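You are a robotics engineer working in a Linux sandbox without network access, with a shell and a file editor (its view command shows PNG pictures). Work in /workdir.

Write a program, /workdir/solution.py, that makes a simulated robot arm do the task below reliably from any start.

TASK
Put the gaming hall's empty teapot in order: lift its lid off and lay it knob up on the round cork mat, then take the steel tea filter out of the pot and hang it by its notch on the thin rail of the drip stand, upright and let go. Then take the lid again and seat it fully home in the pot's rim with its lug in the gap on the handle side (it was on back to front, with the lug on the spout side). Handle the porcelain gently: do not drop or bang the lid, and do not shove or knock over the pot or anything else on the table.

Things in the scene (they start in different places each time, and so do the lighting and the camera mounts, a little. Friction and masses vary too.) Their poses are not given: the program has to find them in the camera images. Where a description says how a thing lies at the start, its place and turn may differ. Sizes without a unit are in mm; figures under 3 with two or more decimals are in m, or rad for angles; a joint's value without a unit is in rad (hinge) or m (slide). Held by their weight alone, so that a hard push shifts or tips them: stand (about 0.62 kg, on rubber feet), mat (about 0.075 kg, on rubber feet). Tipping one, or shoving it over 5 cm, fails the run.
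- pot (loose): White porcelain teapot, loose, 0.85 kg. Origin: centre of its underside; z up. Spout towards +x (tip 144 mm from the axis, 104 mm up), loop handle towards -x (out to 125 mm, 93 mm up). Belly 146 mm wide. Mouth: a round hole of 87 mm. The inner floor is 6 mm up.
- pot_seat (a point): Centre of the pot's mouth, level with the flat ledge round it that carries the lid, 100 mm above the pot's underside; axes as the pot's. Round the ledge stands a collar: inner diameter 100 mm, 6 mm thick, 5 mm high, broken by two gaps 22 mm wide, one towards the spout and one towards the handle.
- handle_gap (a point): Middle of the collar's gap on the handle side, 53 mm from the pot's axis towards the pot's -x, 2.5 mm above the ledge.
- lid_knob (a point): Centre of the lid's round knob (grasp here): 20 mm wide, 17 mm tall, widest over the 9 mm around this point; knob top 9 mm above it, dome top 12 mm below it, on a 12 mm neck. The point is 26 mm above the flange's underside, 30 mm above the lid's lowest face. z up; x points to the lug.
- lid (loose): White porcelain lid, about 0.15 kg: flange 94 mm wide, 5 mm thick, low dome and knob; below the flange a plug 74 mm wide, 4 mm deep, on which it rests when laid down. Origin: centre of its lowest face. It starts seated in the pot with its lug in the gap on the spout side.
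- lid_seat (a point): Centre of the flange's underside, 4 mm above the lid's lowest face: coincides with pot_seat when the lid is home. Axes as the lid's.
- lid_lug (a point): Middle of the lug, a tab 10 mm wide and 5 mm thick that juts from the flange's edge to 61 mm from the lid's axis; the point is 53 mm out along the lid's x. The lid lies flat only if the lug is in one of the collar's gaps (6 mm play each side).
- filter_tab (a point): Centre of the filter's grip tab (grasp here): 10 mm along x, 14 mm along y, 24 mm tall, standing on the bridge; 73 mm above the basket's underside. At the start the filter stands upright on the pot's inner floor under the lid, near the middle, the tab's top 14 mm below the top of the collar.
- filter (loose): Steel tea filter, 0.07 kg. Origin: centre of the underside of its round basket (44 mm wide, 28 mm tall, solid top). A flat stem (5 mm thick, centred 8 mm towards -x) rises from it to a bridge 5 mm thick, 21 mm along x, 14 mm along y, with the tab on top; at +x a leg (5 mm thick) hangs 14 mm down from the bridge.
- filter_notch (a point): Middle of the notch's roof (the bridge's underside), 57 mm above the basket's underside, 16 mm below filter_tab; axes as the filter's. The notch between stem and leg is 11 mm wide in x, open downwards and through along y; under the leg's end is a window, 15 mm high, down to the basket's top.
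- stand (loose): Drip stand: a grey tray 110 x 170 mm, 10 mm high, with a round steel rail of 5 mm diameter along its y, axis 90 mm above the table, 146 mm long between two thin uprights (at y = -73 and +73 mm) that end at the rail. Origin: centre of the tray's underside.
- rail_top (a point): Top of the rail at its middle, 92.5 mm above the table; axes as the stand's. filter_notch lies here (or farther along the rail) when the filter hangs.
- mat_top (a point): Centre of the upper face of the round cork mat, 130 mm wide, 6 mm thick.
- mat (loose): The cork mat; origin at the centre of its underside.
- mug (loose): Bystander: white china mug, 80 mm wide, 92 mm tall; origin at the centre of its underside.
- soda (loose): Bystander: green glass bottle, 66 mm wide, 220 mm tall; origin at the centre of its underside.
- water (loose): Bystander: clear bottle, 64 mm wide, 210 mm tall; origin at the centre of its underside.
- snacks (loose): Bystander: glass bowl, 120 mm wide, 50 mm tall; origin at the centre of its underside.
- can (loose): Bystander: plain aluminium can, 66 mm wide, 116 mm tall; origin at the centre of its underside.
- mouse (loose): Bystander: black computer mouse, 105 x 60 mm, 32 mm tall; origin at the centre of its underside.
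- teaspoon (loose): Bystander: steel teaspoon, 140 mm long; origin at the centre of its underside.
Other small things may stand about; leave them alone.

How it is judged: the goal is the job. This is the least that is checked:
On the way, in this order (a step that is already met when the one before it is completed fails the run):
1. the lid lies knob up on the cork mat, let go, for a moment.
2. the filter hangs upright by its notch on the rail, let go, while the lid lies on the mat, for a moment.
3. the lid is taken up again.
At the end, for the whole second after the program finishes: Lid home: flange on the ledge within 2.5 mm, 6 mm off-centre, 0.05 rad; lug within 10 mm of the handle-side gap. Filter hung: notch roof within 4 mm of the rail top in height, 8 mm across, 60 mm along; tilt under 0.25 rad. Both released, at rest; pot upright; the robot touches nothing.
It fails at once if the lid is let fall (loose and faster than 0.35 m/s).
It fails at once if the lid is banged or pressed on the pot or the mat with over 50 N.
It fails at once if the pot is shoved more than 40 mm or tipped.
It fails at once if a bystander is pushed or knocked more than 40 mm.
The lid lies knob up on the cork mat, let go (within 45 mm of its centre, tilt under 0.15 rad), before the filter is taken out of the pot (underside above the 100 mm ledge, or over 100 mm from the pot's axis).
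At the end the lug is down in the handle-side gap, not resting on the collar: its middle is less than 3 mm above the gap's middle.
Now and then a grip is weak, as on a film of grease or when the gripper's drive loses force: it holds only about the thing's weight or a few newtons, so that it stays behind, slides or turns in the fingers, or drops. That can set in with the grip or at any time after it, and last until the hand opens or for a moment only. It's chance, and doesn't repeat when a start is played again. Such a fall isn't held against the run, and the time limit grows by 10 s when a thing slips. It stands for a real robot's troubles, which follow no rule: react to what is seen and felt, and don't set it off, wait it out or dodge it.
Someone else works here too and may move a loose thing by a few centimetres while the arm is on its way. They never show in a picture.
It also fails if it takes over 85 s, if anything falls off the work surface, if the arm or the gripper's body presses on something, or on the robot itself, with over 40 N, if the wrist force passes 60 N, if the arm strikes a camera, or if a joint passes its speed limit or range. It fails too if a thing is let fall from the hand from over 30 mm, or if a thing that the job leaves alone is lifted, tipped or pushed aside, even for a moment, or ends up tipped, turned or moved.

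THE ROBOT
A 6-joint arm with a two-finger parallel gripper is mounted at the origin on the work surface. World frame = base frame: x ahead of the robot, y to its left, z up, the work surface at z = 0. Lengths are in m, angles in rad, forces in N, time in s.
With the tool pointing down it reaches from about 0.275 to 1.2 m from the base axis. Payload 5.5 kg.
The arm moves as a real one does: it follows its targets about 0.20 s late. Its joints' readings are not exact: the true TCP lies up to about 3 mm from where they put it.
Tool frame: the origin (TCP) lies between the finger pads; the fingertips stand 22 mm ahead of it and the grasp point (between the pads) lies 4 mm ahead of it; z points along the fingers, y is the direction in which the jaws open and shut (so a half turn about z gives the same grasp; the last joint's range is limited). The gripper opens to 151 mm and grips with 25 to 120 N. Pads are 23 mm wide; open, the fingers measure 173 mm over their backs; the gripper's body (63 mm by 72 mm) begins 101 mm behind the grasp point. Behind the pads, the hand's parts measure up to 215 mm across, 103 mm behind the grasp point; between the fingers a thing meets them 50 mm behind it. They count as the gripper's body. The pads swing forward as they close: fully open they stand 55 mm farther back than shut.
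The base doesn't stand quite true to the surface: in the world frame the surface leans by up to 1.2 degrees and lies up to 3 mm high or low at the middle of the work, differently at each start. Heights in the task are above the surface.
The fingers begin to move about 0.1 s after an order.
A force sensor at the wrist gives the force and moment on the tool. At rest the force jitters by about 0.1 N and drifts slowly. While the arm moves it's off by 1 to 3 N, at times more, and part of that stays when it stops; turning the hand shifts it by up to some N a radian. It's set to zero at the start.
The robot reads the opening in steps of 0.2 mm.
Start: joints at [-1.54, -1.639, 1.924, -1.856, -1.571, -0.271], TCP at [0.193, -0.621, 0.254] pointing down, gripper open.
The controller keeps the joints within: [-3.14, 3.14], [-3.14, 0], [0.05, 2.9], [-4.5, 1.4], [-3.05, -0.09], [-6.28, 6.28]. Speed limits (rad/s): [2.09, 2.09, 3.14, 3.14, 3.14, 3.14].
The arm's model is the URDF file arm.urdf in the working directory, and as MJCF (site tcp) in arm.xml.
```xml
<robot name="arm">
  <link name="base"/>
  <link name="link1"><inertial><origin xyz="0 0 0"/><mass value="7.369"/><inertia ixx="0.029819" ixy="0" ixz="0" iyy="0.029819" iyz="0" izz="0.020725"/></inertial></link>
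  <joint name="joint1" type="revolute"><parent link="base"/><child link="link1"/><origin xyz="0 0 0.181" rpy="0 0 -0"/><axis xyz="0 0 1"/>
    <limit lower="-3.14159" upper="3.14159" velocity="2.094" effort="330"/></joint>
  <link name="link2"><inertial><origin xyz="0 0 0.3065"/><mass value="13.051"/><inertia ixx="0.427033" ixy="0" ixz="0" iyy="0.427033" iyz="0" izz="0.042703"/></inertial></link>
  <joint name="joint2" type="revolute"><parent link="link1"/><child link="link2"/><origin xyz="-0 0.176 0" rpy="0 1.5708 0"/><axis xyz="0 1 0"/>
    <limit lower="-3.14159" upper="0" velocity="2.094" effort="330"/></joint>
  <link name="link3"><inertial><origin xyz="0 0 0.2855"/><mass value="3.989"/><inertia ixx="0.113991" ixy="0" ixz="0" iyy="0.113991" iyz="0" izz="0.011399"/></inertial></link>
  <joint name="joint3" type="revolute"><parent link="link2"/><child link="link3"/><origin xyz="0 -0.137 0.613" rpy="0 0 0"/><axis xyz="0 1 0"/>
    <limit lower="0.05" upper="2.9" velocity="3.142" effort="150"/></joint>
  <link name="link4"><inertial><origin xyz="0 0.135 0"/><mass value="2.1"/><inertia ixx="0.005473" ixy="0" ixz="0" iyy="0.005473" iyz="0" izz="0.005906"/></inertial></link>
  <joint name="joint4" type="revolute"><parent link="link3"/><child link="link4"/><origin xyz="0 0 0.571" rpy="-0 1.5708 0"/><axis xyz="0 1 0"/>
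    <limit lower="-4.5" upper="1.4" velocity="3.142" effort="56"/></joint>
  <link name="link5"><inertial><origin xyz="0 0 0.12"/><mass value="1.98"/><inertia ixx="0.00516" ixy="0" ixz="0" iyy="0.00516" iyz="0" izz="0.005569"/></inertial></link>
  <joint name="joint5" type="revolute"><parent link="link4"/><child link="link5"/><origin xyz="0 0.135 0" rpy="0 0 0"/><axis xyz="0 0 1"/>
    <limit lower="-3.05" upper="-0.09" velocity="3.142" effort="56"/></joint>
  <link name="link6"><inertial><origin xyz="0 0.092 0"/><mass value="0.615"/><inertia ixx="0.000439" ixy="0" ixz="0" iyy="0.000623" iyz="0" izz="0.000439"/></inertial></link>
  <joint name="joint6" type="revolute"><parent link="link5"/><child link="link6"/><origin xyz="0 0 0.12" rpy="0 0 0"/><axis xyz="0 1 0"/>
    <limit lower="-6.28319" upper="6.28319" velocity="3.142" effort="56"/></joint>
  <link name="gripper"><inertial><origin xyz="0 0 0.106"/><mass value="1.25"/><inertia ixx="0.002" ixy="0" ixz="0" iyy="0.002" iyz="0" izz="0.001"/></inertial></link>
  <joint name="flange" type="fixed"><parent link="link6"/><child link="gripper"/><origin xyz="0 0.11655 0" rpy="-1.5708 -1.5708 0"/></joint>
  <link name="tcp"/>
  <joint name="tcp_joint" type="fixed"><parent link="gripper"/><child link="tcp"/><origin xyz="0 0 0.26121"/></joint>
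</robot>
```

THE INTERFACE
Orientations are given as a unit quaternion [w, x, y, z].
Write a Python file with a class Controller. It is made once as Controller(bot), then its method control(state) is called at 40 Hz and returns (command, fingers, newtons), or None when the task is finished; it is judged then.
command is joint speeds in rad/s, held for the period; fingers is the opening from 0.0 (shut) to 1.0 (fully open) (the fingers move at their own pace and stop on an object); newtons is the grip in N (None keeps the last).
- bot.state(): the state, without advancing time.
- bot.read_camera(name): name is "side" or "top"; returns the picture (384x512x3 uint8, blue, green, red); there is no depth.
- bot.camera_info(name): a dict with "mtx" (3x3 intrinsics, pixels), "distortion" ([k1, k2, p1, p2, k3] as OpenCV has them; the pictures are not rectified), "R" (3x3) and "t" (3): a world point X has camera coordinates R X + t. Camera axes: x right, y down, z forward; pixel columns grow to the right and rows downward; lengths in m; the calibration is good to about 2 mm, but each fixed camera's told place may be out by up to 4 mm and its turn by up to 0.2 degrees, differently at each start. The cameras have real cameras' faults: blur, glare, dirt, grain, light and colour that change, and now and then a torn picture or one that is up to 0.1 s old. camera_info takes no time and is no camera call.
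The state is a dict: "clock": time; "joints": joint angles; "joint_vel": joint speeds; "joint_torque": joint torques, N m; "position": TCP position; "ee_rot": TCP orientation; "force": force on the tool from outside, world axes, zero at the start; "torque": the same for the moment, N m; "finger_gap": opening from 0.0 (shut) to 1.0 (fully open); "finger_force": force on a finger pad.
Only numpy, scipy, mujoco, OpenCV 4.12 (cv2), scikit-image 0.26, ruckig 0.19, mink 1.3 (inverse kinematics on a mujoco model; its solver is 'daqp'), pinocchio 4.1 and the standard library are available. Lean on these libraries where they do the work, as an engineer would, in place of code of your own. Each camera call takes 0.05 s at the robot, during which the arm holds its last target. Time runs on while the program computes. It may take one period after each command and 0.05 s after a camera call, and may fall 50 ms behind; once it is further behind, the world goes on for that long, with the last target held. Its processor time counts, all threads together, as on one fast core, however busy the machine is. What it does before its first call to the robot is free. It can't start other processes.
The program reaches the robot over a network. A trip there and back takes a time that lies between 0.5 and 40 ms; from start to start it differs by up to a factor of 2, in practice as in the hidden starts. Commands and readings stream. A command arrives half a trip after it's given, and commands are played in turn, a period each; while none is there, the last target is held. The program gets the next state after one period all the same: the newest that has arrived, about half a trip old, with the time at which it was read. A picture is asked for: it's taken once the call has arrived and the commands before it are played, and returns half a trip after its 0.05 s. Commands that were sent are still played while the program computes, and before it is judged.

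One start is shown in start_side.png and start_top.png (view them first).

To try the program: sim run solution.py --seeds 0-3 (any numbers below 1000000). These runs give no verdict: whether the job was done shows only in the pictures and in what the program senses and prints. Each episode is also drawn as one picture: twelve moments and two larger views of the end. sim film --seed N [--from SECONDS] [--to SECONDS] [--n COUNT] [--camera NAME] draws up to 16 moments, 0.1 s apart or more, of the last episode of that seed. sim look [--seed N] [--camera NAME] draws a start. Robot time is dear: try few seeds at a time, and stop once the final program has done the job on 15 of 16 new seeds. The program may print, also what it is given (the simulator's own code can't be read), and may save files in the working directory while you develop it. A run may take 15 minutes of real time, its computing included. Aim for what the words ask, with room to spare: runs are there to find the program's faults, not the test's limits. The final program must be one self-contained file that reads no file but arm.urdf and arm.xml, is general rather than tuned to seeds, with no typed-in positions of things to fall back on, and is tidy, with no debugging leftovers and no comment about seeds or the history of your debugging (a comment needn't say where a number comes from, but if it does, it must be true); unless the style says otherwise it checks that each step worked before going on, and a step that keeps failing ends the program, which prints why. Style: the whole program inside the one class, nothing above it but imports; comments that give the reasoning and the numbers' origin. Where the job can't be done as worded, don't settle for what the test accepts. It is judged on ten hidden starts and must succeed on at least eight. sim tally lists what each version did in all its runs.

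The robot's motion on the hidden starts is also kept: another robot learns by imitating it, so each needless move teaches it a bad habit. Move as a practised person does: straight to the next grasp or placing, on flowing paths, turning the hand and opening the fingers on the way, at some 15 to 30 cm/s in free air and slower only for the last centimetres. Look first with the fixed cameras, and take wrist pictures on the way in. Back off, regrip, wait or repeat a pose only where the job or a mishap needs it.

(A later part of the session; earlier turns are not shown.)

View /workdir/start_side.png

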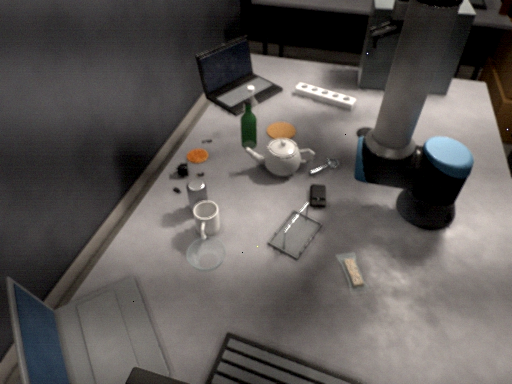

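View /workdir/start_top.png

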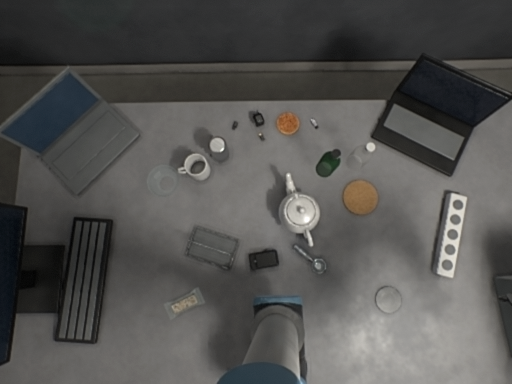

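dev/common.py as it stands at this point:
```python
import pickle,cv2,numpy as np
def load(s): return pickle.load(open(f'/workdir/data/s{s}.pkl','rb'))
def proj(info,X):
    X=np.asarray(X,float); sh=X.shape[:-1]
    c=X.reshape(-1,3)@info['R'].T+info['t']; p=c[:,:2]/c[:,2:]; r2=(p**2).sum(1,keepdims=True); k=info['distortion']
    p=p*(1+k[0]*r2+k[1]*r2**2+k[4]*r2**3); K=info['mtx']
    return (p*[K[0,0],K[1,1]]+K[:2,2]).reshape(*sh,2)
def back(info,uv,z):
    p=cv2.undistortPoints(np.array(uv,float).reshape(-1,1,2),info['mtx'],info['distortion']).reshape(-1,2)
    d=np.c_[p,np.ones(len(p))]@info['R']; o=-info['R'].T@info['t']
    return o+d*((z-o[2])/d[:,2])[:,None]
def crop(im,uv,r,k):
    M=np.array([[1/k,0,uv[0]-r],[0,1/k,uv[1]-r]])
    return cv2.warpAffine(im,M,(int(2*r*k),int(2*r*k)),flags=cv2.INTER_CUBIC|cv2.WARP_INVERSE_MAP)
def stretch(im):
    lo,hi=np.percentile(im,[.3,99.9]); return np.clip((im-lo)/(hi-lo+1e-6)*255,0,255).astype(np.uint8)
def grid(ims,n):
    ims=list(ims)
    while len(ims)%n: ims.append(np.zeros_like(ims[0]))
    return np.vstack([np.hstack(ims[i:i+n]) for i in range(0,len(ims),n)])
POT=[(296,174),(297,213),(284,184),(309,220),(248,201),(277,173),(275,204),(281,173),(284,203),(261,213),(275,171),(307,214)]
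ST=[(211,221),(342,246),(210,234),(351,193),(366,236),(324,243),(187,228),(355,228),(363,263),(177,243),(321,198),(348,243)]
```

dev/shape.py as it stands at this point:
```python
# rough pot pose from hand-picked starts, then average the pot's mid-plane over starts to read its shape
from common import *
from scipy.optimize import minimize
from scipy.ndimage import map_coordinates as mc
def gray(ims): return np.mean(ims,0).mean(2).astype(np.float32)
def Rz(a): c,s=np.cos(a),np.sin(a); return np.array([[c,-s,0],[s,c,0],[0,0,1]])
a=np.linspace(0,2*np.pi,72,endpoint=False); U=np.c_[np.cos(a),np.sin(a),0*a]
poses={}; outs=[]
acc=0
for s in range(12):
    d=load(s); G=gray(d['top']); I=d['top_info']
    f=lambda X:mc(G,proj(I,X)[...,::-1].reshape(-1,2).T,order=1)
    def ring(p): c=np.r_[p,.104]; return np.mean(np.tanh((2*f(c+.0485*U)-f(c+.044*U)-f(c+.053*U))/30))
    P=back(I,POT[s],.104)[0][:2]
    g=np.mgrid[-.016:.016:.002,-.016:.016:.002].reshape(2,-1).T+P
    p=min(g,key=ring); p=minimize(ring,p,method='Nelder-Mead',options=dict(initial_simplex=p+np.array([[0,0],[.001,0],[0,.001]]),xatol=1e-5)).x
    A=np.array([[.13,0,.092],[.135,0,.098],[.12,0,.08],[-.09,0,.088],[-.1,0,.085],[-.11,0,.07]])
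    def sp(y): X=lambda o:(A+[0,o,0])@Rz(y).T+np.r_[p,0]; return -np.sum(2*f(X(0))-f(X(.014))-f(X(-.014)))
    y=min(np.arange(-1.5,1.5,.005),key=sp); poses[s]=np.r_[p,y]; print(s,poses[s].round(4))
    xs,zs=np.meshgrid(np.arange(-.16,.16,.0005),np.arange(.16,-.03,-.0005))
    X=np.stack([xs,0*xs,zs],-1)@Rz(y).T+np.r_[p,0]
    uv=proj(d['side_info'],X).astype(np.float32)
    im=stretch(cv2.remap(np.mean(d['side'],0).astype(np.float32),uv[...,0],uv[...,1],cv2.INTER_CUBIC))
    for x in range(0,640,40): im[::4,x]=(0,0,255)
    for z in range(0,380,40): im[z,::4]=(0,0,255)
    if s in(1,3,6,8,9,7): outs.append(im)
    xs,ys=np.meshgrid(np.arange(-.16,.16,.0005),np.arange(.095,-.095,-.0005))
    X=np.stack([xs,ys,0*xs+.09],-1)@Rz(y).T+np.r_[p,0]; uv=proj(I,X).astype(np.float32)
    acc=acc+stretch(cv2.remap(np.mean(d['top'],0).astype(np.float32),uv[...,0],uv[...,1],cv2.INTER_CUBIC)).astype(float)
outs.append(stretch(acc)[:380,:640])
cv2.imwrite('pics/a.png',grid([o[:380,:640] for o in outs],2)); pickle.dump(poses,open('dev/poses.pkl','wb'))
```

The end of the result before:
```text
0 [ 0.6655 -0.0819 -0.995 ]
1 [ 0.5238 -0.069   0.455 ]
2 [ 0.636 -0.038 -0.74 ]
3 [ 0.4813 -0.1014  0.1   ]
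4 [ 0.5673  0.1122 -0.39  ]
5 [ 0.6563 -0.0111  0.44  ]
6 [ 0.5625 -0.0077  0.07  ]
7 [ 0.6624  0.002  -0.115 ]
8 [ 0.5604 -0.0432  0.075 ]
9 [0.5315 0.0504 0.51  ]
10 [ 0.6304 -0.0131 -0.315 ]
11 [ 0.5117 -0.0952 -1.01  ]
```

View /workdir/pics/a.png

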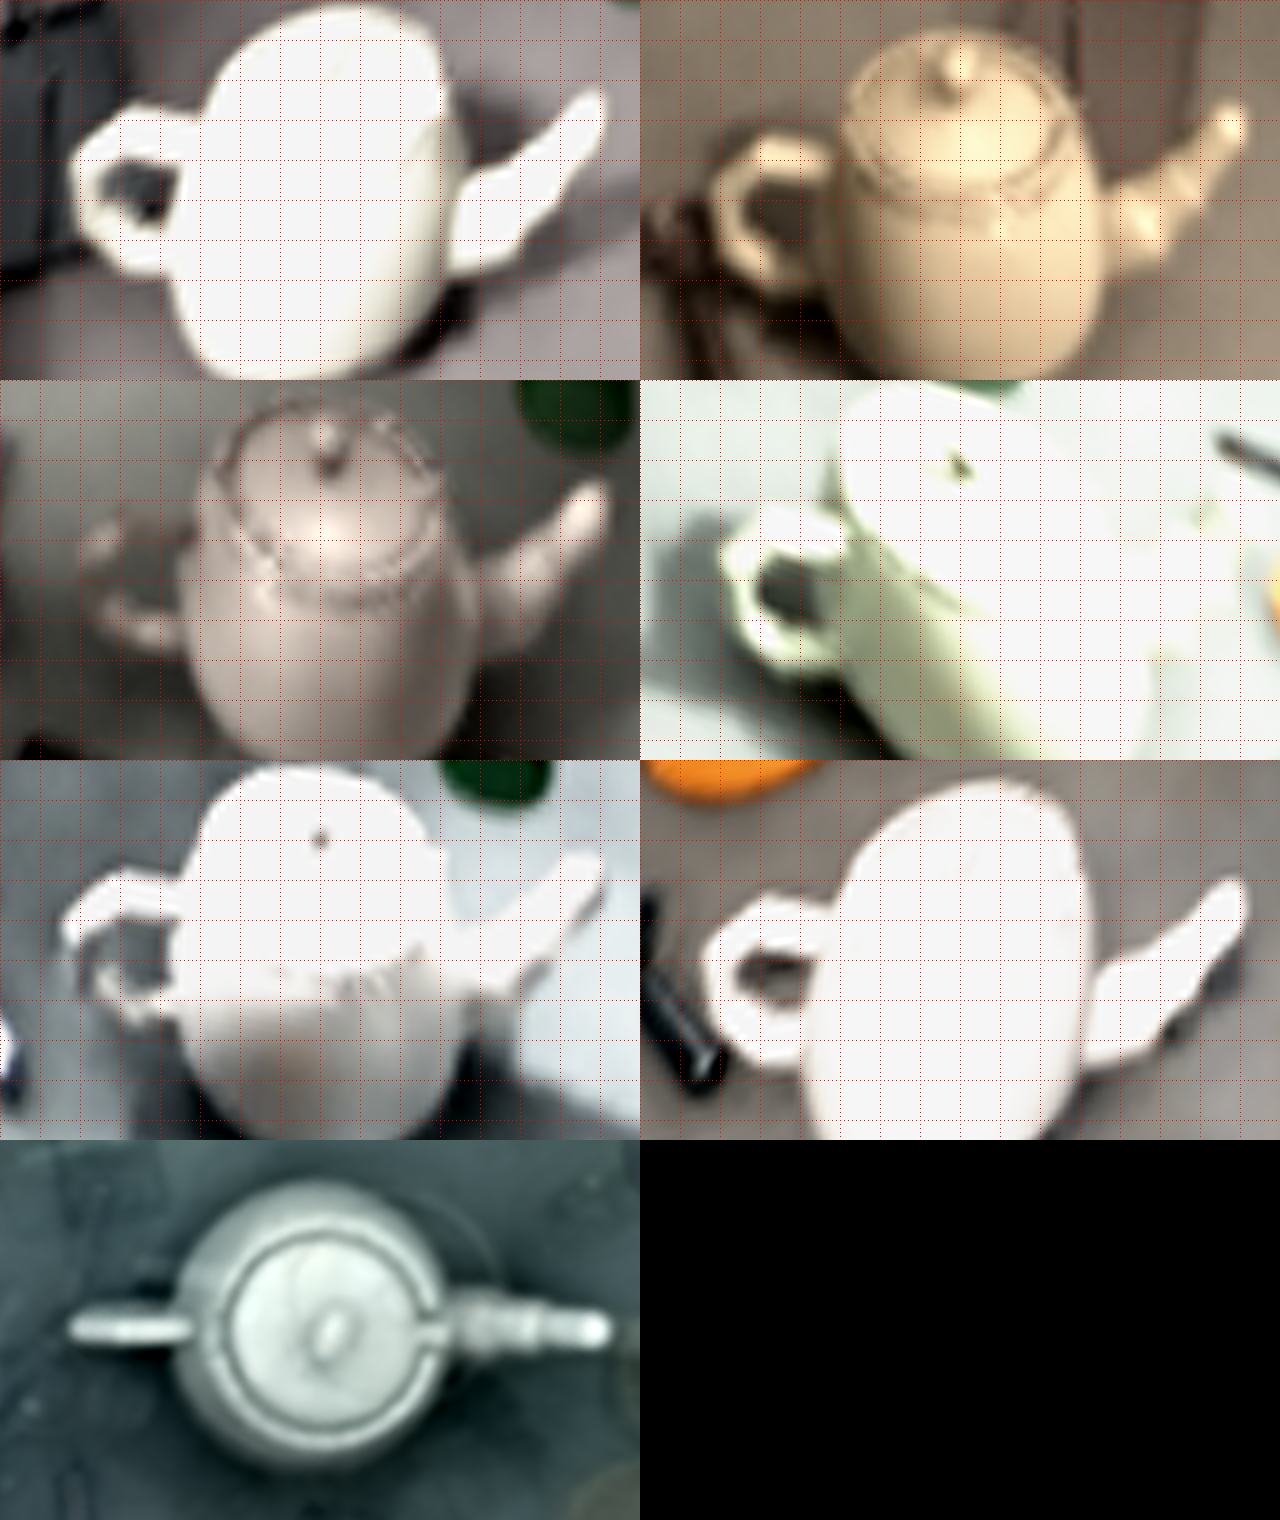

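```bash
cd /workdir; cat > dev/mats.py <<'E'
from common import *
poses=pickle.load(open('dev/poses.pkl','rb')); out={}
MAT=[(373,210),(175,222),(379,253),(195,207),(163,214),(231,245),(349,259),(218,201),(217,231),(342,228),(163,239),(177,253)]
for s in range(12):
    d=load(s); out[s]=dict(t=d['top_info']['t'],pot=poses[s],mat=back(d['top_info'],MAT[s],.006)[0][:2],stand=back(d['top_info'],ST[s],.008)[0][:2]); print(s,out[s]['mat'])
pickle.dump(out,open('dev/rough.pkl','wb'))
E
python dev/mats.py; mkdir -p logs
cat > dev/exp1.py <<'E'
import numpy as np, pickle, mujoco
from scipy.spatial.transform import Rotation as Ro
class Controller:
    def __init__(s, bot):
        s.bot=bot; s.m=mujoco.MjModel.from_xml_path('arm.xml'); s.d=mujoco.MjData(s.m)
        R=pickle.load(open('/workdir/dev/rough.pkl','rb')); t=bot.camera_info('top')['t']
        s.seed=min(R,key=lambda k:np.linalg.norm(R[k]['t']-t)); s.r=R[s.seed]
        s.st=bot.state(); s.q=s.st['joints'].copy(); p,M=s.fk(s.q); s.x=np.r_[p,np.arctan2(M[1,0],M[0,0])]
        s.g=1.; s.N=40; s.log=[]; s.pics=[]; s.tag=''; s.gen=s.run()
    def fk(s,q):
        s.d.qpos[:]=q; mujoco.mj_kinematics(s.m,s.d); mujoco.mj_comPos(s.m,s.d); return s.d.site_xpos[0].copy(),s.d.site_xmat[0].reshape(3,3).copy()
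    def control(s,st):
        s.st=st
        try: next(s.gen)
        except StopIteration:
            pickle.dump((s.log,s.pics),open('/workdir/logs/e%d.pkl'%s.seed,'wb')); return None
        q=s.q.copy(); c,n=np.cos(s.x[3]),np.sin(s.x[3]); Rt=np.array([[c,n,0],[n,-c,0],[0,0,-1]]); J=np.zeros((6,6))
        for i in range(3):
            p,M=s.fk(q); mujoco.mj_jacSite(s.m,s.d,J[:3],J[3:],0); q+=np.linalg.solve(J,np.r_[s.x[:3]-p,Ro.from_matrix(Rt@M.T).as_rotvec()])
        v=(q-s.q)*40; s.q=q; s.log.append(dict(st,x=s.x.copy(),g=s.g,tag=s.tag,qc=q))
        return v,s.g,s.N
    def mv(s,x,T):
        a=s.x.copy(); n=int(T*40)
        for i in range(1,n+1): u=i/n; s.x=a+(np.array(x)-a)*u**3*(10-15*u+6*u*u); yield
    def wait(s,T):
        for i in range(int(T*40)): yield
    def snap(s,n=1):
        for i in range(n):
            for c in('top','side'): s.pics.append((s.tag,c,s.st,s.bot.read_camera(c)))
    def down(s,zmin,v,F):
        f0=s.st['force'][2]
        while s.x[2]>zmin and s.st['force'][2]-f0<F: s.x[2]-=v/40; yield
        print(s.tag,'z',s.st['position'][2],'cmd',s.x[2],'f',s.st['force'][2]-f0)
    def run(s):
        P=s.r['pot']; M=s.r['mat']; y=0.
        s.tag='go'; s.g=.3
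        yield from s.mv([P[0]-.05,P[1]-.1,.28,y],2.6); s.snap()
        yield from s.mv([P[0],P[1],.155,y],1.2); yield from s.wait(.5); s.tag='above'; s.snap()
        s.tag='dome'; yield from s.down(.12,.01,3); yield from s.wait(.3)
        yield from s.mv([P[0],P[1],.139,y],.4); yield from s.wait(.2)
        s.tag='close'; s.g=0; yield from s.wait(1.2); s.snap()
        s.tag='lift'; yield from s.mv([P[0],P[1],.2,y],.8); yield from s.wait(.5)
        s.tag='carry'; y=np.pi; yield from s.mv([M[0],M[1],.2,y],2.2)
        yield from s.mv([M[0],M[1],.064,y],1); yield from s.wait(.5); s.tag='overmat'; s.snap(3)
        s.tag='mat'; yield from s.down(.03,.015,3); s.x[2]=s.st['position'][2]; yield from s.wait(.5)
        s.tag='open'; s.g=.3; yield from s.wait(.7)
        s.tag='up'; yield from s.mv([M[0],M[1],.25,y],1.); s.snap()
        yield from s.mv([.35,-.45,.28,y],2.5); yield from s.wait(.3); s.tag='away'; s.snap(5)
E
sim run dev/exp1.py --seeds 0-3; ls pics logs
```

```text
0 [ 0.53677015 -0.36235106]
1 [0.49968861 0.37099103]
2 [ 0.39074609 -0.3912212 ]
3 [0.52297947 0.31091126]
4 [0.522549   0.42334427]
5 [0.40457531 0.1544099 ]
6 [ 0.3699041  -0.27835915]
7 [0.56571698 0.22332866]
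8 [0.4566881  0.18951506]
9 [ 0.47136131 -0.24548434]
10 [0.39888483 0.39167668]
11 [0.38039129 0.37058743]
seed 0: ran (22.9 s)
  peaks (forces smoothed over 0.04 s; joint_speed as a share of its limit): {'wrist_N': 17.81, 'joint_speed': 0.96}
  printed:
    dome z 0.13044030627651462 cmd 0.12849999999999998 f 4.42565118565637
    mat z 0.04734473061249432 cmd 0.044499999999999984 f 5.765699718764775
seed 1: ran (22.53 s)
  peaks (forces smoothed over 0.04 s; joint_speed as a share of its limit): {'wrist_N': 21.09, 'joint_speed': 0.71}
  printed:
    dome z 0.13197836069266583 cmd 0.12999999999999998 f 5.7383762955583615
    mat z 0.050376596755821304 cmd 0.04749999999999999 f 3.1821530507180666
seed 2: ran (23.35 s)
  peaks (forces smoothed over 0.04 s; joint_speed as a share of its limit): {'wrist_N': 19.75, 'joint_speed': 0.99}; upsets: ['mat was moved 19 mm at 12.8 s']
  printed:
    dome z 0.12746818558182535 cmd 0.12549999999999997 f 4.622680584006576
    mat z 0.0451180263320252 cmd 0.04224999999999998 f 4.733018467218656
seed 3: ran (23.16 s)
  peaks (forces smoothed over 0.04 s; joint_speed as a share of its limit): {'wrist_N': 23.96, 'joint_speed': 0.64}; upsets: ['mat was moved 25 mm at 12.5 s']
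  printed:
    dome z 0.12419835320262548 cmd 0.12224999999999997 f 6.037371634888083
    mat z 0.05294072580083488 cmd 0.05012499999999999 f 5.387100305247067
seed 0 drawn, picture: /workdir/pics/film_18_0.png
seed 1 drawn, picture: /workdir/pics/film_18_1.png
seed 2 drawn, picture: /workdir/pics/film_18_2.png
seed 3 drawn, picture: /workdir/pics/film_18_3.png
4 run
logs:
e0.pkl
e1.pkl
e2.pkl
e3.pkl

pics:
a.png
film_18_0.png
film_18_1.png
film_18_2.png
film_18_3.png
m_side.png
m_top.png
zp.png
zs.png
```

```bash
cd /workdir; cat >> dev/common.py <<'E'
def plot(series,t,name,tags=None,W=1500,H=200):
    rows=[]
    for lab,Y in series:
        Y=np.array(Y,float).reshape(len(t),-1); im=np.full((H,W,3),255,np.uint8); lo,hi=Y.min(),Y.max()+1e-9
        X=((t-t[0])/(t[-1]-t[0])*(W-1))
        for k in range(int(t[0])+1,int(t[-1])+1): x=int((k-t[0])/(t[-1]-t[0])*(W-1)); im[:,x]=230; cv2.putText(im,str(k),(x,H-3),0,.35,(90,90,90))
        if lo<0<hi: im[int(hi/(hi-lo)*(H-1))]=200
        if tags is not None:
            for i in range(1,len(t)):
                if tags[i]!=tags[i-1]: im[:,int(X[i])]=150; cv2.putText(im,tags[i],(int(X[i]),28+12*(i%3)),0,.4,(0,0,0))
        for j in range(Y.shape[1]): cv2.polylines(im,[np.c_[X,(hi-Y[:,j])/(hi-lo)*(H-1)].astype(np.int32)],False,[(0,0,255),(0,160,0),(255,0,0),(0,160,200),(200,0,200),(0,0,0)][j],1,cv2.LINE_AA)
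        cv2.putText(im,f'{lab} [{lo:.4g},{hi:.4g}]',(5,12),0,.45,(0,0,0)); im[-1]=0; rows.append(im)
    cv2.imwrite(name,np.vstack(rows))
E
cat > dev/p1.py <<'E'
from common import *
S=[]
for s in (0,):
    L,P=pickle.load(open(f'logs/e{s}.pkl','rb')); g=lambda k:np.array([l[k] for l in L]); t=g('clock')
    plot([('force',np.clip(g('force'),-6,6)),('torque',np.clip(g('torque'),-.6,.6)),('pos',g('position')),('vel',np.gradient(g('position'),t,axis=0)),('jv',g('joint_vel')),('gap',np.c_[g('finger_gap'),g('g')]),('ff',g('finger_force'))],t,'pics/a.png',g('tag'))
    for l in L:
        if l['tag'] in('close',) or (l['tag'] in ('dome','mat') and l['force'][2]>1): print(l['tag'],round(l['clock'],3),l['position'].round(4),l['x'][2].round(4),l['force'].round(2),l['torque'].round(3),round(l['finger_gap']*151,1),round(l['finger_force'],1))
R=pickle.load(open('dev/rough.pkl','rb'));o=[]
for s in range(4):
    L,P=pickle.load(open(f'logs/e{s}.pkl','rb')); d=load(s)
    T=np.mean([p[3] for p in P if p[0]=='away' and p[1]=='top'],0).astype(np.float32); Sd=np.mean([p[3] for p in P if p[0]=='away' and p[1]=='side'],0).astype(np.float32)
    X=np.r_[R[s]['pot'][:2],.08]; M=np.r_[R[s]['mat'],.01]
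    o+=[stretch(crop(T,proj(d['top_info'],X),24,8)),stretch(crop(Sd,proj(d['side_info'],X),24,8)),stretch(crop(T,proj(d['top_info'],M),32,6)),stretch(crop(Sd,proj(d['side_info'],M),32,6))]
cv2.imwrite('pics/b.png',grid(o,4))
E
python dev/p1.py
```

View /workdir/pics/a.png

View /workdir/pics/b.png

View /workdir/pics/film_18_3.png

```text
dome 7.158 [ 0.6655 -0.0819  0.1304] 0.1285 [-1.63  0.56  4.37] [ 0.037  0.418 -0.013] 45.3 2.1
dome 7.183 [ 0.6656 -0.082   0.1303] 0.1285 [-2.67  0.8   7.41] [ 0.081  0.762 -0.042] 45.3 3.6
dome 7.208 [ 0.6657 -0.082   0.1302] 0.1285 [-2.86  0.84  9.47] [ 0.092  0.871 -0.044] 45.3 4.6
dome 7.233 [ 0.6658 -0.0821  0.1302] 0.1285 [-3.05  1.11 11.22] [ 0.071  1.008 -0.044] 45.3 5.5
dome 7.258 [ 0.6659 -0.0821  0.1301] 0.1285 [-3.41  1.08 12.78] [ 0.075  1.136 -0.062] 45.3 6.3
dome 7.283 [ 0.666  -0.0822  0.1301] 0.1285 [-3.44  1.1  14.03] [ 0.078  1.219 -0.056] 45.3 6.8
dome 7.308 [ 0.6661 -0.0822  0.13  ] 0.1285 [-3.6   1.09 14.89] [ 0.083  1.286 -0.066] 45.3 7.3
dome 7.333 [ 0.6662 -0.0822  0.13  ] 0.1285 [-3.8   1.04 15.43] [ 0.08   1.323 -0.07 ] 45.3 7.6
dome 7.358 [ 0.6663 -0.0823  0.13  ] 0.1285 [-3.88  1.05 16.05] [ 0.08   1.371 -0.072] 45.3 7.8
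dome 7.383 [ 0.6663 -0.0823  0.13  ] 0.1285 [-3.94  1.05 16.47] [ 0.078  1.395 -0.069] 45.3 8.0
dome 7.408 [ 0.6664 -0.0823  0.13  ] 0.1285 [-4.16  1.13 16.79] [ 0.083  1.424 -0.076] 45.3 8.2
dome 7.433 [ 0.6664 -0.0823  0.13  ] 0.1285 [-4.09  1.14 16.92] [ 0.075  1.438 -0.065] 45.3 8.3
dome 7.458 [ 0.6664 -0.0823  0.13  ] 0.1285 [-4.16  1.16 17.15] [ 0.075  1.455 -0.069] 45.3 8.3
dome 7.483 [ 0.6664 -0.0823  0.1299] 0.1287 [-4.06  1.17 17.14] [ 0.074  1.459 -0.074] 45.3 8.4
dome 7.508 [ 0.6664 -0.0823  0.1299] 0.129 [-4.17  1.22 17.24] [ 0.073  1.47  -0.079] 45.3 8.4
dome 7.533 [ 0.6664 -0.0823  0.1299] 0.1296 [-4.09  1.17 17.35] [ 0.074  1.464 -0.079] 45.3 8.5
dome 7.558 [ 0.6664 -0.0823  0.1299] 0.1304 [-4.04  1.11 17.27] [ 0.085  1.46  -0.069] 45.3 8.4
dome 7.583 [ 0.6664 -0.0823  0.13  ] 0.1314 [-3.78  1.12 16.77] [ 0.068  1.38  -0.062] 45.3 8.2
dome 7.608 [ 0.6664 -0.0823  0.13  ] 0.1325 [-3.17  0.98 15.25] [ 0.047  1.114 -0.054] 45.3 7.5
dome 7.633 [ 0.6664 -0.0823  0.1301] 0.1337 [-2.    0.63 12.62] [-0.022  0.632 -0.033] 45.3 6.2
dome 7.658 [ 0.6663 -0.0823  0.1302] 0.135 [-0.37  0.16  8.6 ] [-0.106 -0.019  0.023] 45.3 4.4
dome 7.683 [ 0.6663 -0.0822  0.1304] 0.1361 [ 1.08 -0.41  4.16] [-0.231 -0.593  0.033] 45.3 2.2
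close 8.058 [ 0.6655 -0.0819  0.1384] 0.139 [-0.45 -0.03 -0.04] [-0.001  0.032  0.013] 45.3 0.0
close 8.083 [ 0.6656 -0.0819  0.1385] 0.139 [-0.41 -0.01  0.03] [-0.001  0.025 -0.006] 45.3 0.0
close 8.108 [ 0.6656 -0.0819  0.1386] 0.139 [-0.4  -0.11  0.03] [-0.001  0.026  0.006] 45.3 0.0
close 8.133 [ 0.6655 -0.0819  0.1387] 0.139 [-0.47 -0.13 -0.13] [-0.003  0.016  0.006] 45.3 0.0
close 8.158 [ 0.6655 -0.0819  0.1388] 0.139 [-0.56 -0.11 -0.06] [-0.002  0.03   0.007] 45.3 0.0
close 8.183 [ 0.6655 -0.0819  0.1389] 0.139 [-0.46 -0.08 -0.09] [-0.001  0.014 -0.005] 42.7 0.0
close 8.208 [ 0.6655 -0.0819  0.1389] 0.139 [-0.55 -0.03 -0.04] [-0.001  0.029  0.014] 38.9 0.0
close 8.233 [ 0.6655 -0.0819  0.1389] 0.139 [-0.43 -0.08 -0.08] [-0.005  0.028  0.011] 35.0 0.0
close 8.258 [ 0.6655 -0.0819  0.1389] 0.139 [-0.36 -0.16 -0.15] [-0.006  0.017 -0.001] 31.0 0.0
close 8.283 [ 0.6655 -0.0819  0.139 ] 0.139 [-0.48  0.37  0.37] [-0.238  0.014  0.017] 27.1 0.9
close 8.308 [ 0.6655 -0.082   0.139 ] 0.139 [-0.28  0.21  0.23] [ 0.081 -0.039  0.019] 22.9 0.0
close 8.333 [ 0.6655 -0.082   0.139 ] 0.139 [ -3.53 -11.15   6.55] [-3.411  0.979 -0.022] 19.0 6.5
close 8.358 [ 0.6657 -0.0822  0.1393] 0.139 [-4.12 -1.24 10.06] [-0.347  1.375  0.009] 16.3 40.8
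close 8.383 [ 0.6658 -0.0822  0.1395] 0.139 [-1.39 -1.56  5.  ] [-0.574  0.334  0.028] 16.3 40.9
close 8.408 [ 0.6658 -0.0822  0.1395] 0.139 [-1.37 -1.82  4.99] [-0.656  0.322  0.013] 16.3 40.9
close 8.433 [ 0.6658 -0.0822  0.1395] 0.139 [-1.43 -1.76  4.91] [-0.619  0.353  0.029] 16.3 40.9
close 8.458 [ 0.6658 -0.0822  0.1395] 0.139 [-1.31 -1.66  4.87] [-0.63   0.33   0.033] 16.3 40.9
close 8.483 [ 0.6658 -0.0822  0.1395] 0.139 [-1.32 -1.69  4.89] [-0.626  0.323  0.021] 16.3 40.9
close 8.508 [ 0.6658 -0.0822  0.1395] 0.139 [-1.31 -1.64  4.79] [-0.622  0.319  0.032] 16.3 40.9
close 8.533 [ 0.6658 -0.0822  0.1395] 0.139 [-1.33 -1.64  4.87] [-0.627  0.322  0.016] 16.3 40.9
close 8.558 [ 0.6658 -0.0822  0.1395] 0.139 [-1.24 -1.65  4.9 ] [-0.621  0.325  0.028] 16.3 40.9
close 8.583 [ 0.6658 -0.0822  0.1395] 0.139 [-1.28 -1.61  4.78] [-0.634  0.317  0.011] 16.3 40.9
close 8.608 [ 0.6658 -0.0822  0.1395] 0.139 [-1.33 -1.71  4.84] [-0.635  0.312  0.007] 16.3 40.9
close 8.633 [ 0.6658 -0.0822  0.1395] 0.139 [-1.26 -1.71  4.69] [-0.622  0.31   0.016] 16.3 40.9
close 8.658 [ 0.6658 -0.0822  0.1395] 0.139 [-1.31 -1.69  4.72] [-0.629  0.305  0.016] 16.3 40.9
close 8.683 [ 0.6658 -0.0822  0.1395] 0.139 [-1.32 -1.67  4.77] [-0.628  0.316  0.025] 16.3 40.9
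close 8.708 [ 0.6658 -0.0822  0.1395] 0.139 [-1.24 -1.76  4.76] [-0.628  0.32   0.031] 16.3 40.9
close 8.733 [ 0.6658 -0.0822  0.1395] 0.139 [-1.22 -1.7   4.83] [-0.628  0.315  0.035] 16.3 40.9
close 8.758 [ 0.6658 -0.0822  0.1395] 0.139 [-1.26 -1.63  4.85] [-0.624  0.316  0.013] 16.3 40.9
close 8.783 [ 0.6658 -0.0822  0.1395] 0.139 [-1.25 -1.66  4.75] [-0.623  0.308  0.012] 16.3 40.9
close 8.808 [ 0.6658 -0.0822  0.1395] 0.139 [-1.28 -1.76  4.82] [-0.64   0.322  0.024] 16.3 40.9
close 8.833 [ 0.6658 -0.0822  0.1395] 0.139 [-1.3  -1.74  4.8 ] [-0.627  0.306  0.021] 16.3 40.9
close 8.858 [ 0.6658 -0.0822  0.1395] 0.139 [-1.26 -1.72  4.74] [-0.624  0.318  0.023] 16.3 40.9
close 8.883 [ 0.6658 -0.0822  0.1395] 0.139 [-1.3  -1.72  4.71] [-0.632  0.313  0.018] 16.3 40.9
close 8.908 [ 0.6658 -0.0822  0.1395] 0.139 [-1.29 -1.75  4.81] [-0.635  0.317  0.033] 16.3 40.9
close 8.933 [ 0.6658 -0.0822  0.1395] 0.139 [-1.36 -1.71  4.72] [-0.623  0.308  0.019] 16.3 40.9
close 8.958 [ 0.6658 -0.0822  0.1395] 0.139 [-1.19 -1.7   4.82] [-0.633  0.313  0.017] 16.3 40.9
close 8.983 [ 0.6658 -0.0822  0.1395] 0.139 [-1.34 -1.73  4.88] [-0.629  0.321  0.03 ] 16.3 40.9
close 9.008 [ 0.6658 -0.0822  0.1395] 0.139 [-1.3  -1.68  4.79] [-0.628  0.299  0.021] 16.3 40.9
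close 9.033 [ 0.6658 -0.0822  0.1395] 0.139 [-1.26 -1.7   4.89] [-0.635  0.302  0.026] 16.3 40.9
close 9.058 [ 0.6658 -0.0822  0.1395] 0.139 [-1.3  -1.66  4.79] [-0.633  0.317  0.027] 16.3 40.9
close 9.083 [ 0.6658 -0.0822  0.1395] 0.139 [-1.35 -1.69  4.8 ] [-0.639  0.315  0.024] 16.3 40.9
close 9.108 [ 0.6658 -0.0822  0.1395] 0.139 [-1.34 -1.74  4.82] [-0.637  0.312  0.018] 16.3 40.9
close 9.133 [ 0.6658 -0.0822  0.1395] 0.139 [-1.3  -1.68  4.8 ] [-0.624  0.309  0.03 ] 16.3 40.9
close 9.158 [ 0.6658 -0.0822  0.1395] 0.139 [-1.23 -1.68  4.81] [-0.625  0.306  0.019] 16.3 40.9
close 9.183 [ 0.6658 -0.0822  0.1395] 0.139 [-1.34 -1.72  4.85] [-0.632  0.313  0.021] 16.3 40.9
close 9.208 [ 0.6658 -0.0822  0.1395] 0.139 [-1.36 -1.77  4.78] [-0.638  0.302  0.017] 16.3 40.9
close 9.233 [ 0.6658 -0.0822  0.1395] 0.139 [-1.31 -1.73  4.76] [-0.635  0.324  0.02 ] 16.3 40.9
mat 15.975 [ 0.5368 -0.3624  0.0473] 0.0473 [-0.29 -0.63  3.89] [-0.008  0.196  0.009] 16.3 40.9
mat 16.0 [ 0.5369 -0.3625  0.0471] 0.0473 [-1.22 -0.48  7.04] [0.193 0.569 0.018] 16.3 41.3
mat 16.025 [ 0.5369 -0.3626  0.0469] 0.0473 [-2.05 -0.54 10.37] [0.342 0.933 0.039] 16.3 41.7
mat 16.05 [ 0.537  -0.3627  0.0468] 0.0473 [-3.3   0.24 14.03] [0.763 1.361 0.036] 16.3 42.2
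mat 16.075 [ 0.537  -0.3628  0.0468] 0.0473 [-2.4   1.   12.11] [0.976 1.042 0.042] 16.3 41.9
mat 16.1 [ 0.5371 -0.3628  0.0469] 0.0473 [-1.65  0.92  9.53] [0.858 0.794 0.048] 16.3 41.5
mat 16.125 [ 0.5371 -0.3627  0.047 ] 0.0473 [-1.1   0.71  7.52] [0.744 0.552 0.047] 16.3 41.3
mat 16.15 [ 0.537  -0.3627  0.0471] 0.0473 [-0.73  0.54  6.01] [0.64  0.373 0.046] 16.3 41.1
mat 16.175 [ 0.537  -0.3626  0.0471] 0.0473 [-0.51  0.37  5.03] [0.554 0.26  0.029] 16.3 41.0
mat 16.2 [ 0.537  -0.3626  0.0472] 0.0473 [-0.22  0.11  4.03] [0.446 0.183 0.027] 16.3 40.9
mat 16.225 [ 0.537  -0.3625  0.0473] 0.0473 [-0.    0.07  3.44] [0.379 0.109 0.02 ] 16.3 40.8
mat 16.25 [ 0.537  -0.3625  0.0473] 0.0473 [ 0.07 -0.13  3.04] [0.32  0.072 0.02 ] 16.3 40.8
mat 16.275 [ 0.5369 -0.3625  0.0474] 0.0473 [ 0.13 -0.18  2.72] [0.275 0.033 0.008] 16.3 40.7
mat 16.3 [ 0.5369 -0.3625  0.0474] 0.0473 [ 0.23 -0.32  2.33] [0.215 0.024 0.015] 16.3 40.7
mat 16.325 [ 0.5369 -0.3625  0.0474] 0.0473 [ 0.15 -0.32  2.21] [ 0.198 -0.001  0.016] 16.3 40.7
mat 16.35 [ 0.5369 -0.3625  0.0474] 0.0473 [ 0.23 -0.33  2.05] [ 0.182 -0.02   0.001] 16.3 40.7
mat 16.375 [ 0.5369 -0.3625  0.0474] 0.0473 [ 0.16 -0.47  1.9 ] [ 0.159 -0.034  0.01 ] 16.3 40.6
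mat 16.4 [ 0.5369 -0.3625  0.0474] 0.0473 [ 0.14 -0.46  1.83] [ 0.139 -0.038  0.005] 16.3 40.6
mat 16.425 [ 0.5369 -0.3625  0.0475] 0.0473 [ 0.24 -0.42  1.72] [ 0.135 -0.055  0.007] 16.3 40.6
mat 16.45 [ 0.5369 -0.3625  0.0475] 0.0473 [ 0.25 -0.42  1.66] [ 0.142 -0.057  0.012] 16.3 40.6
```

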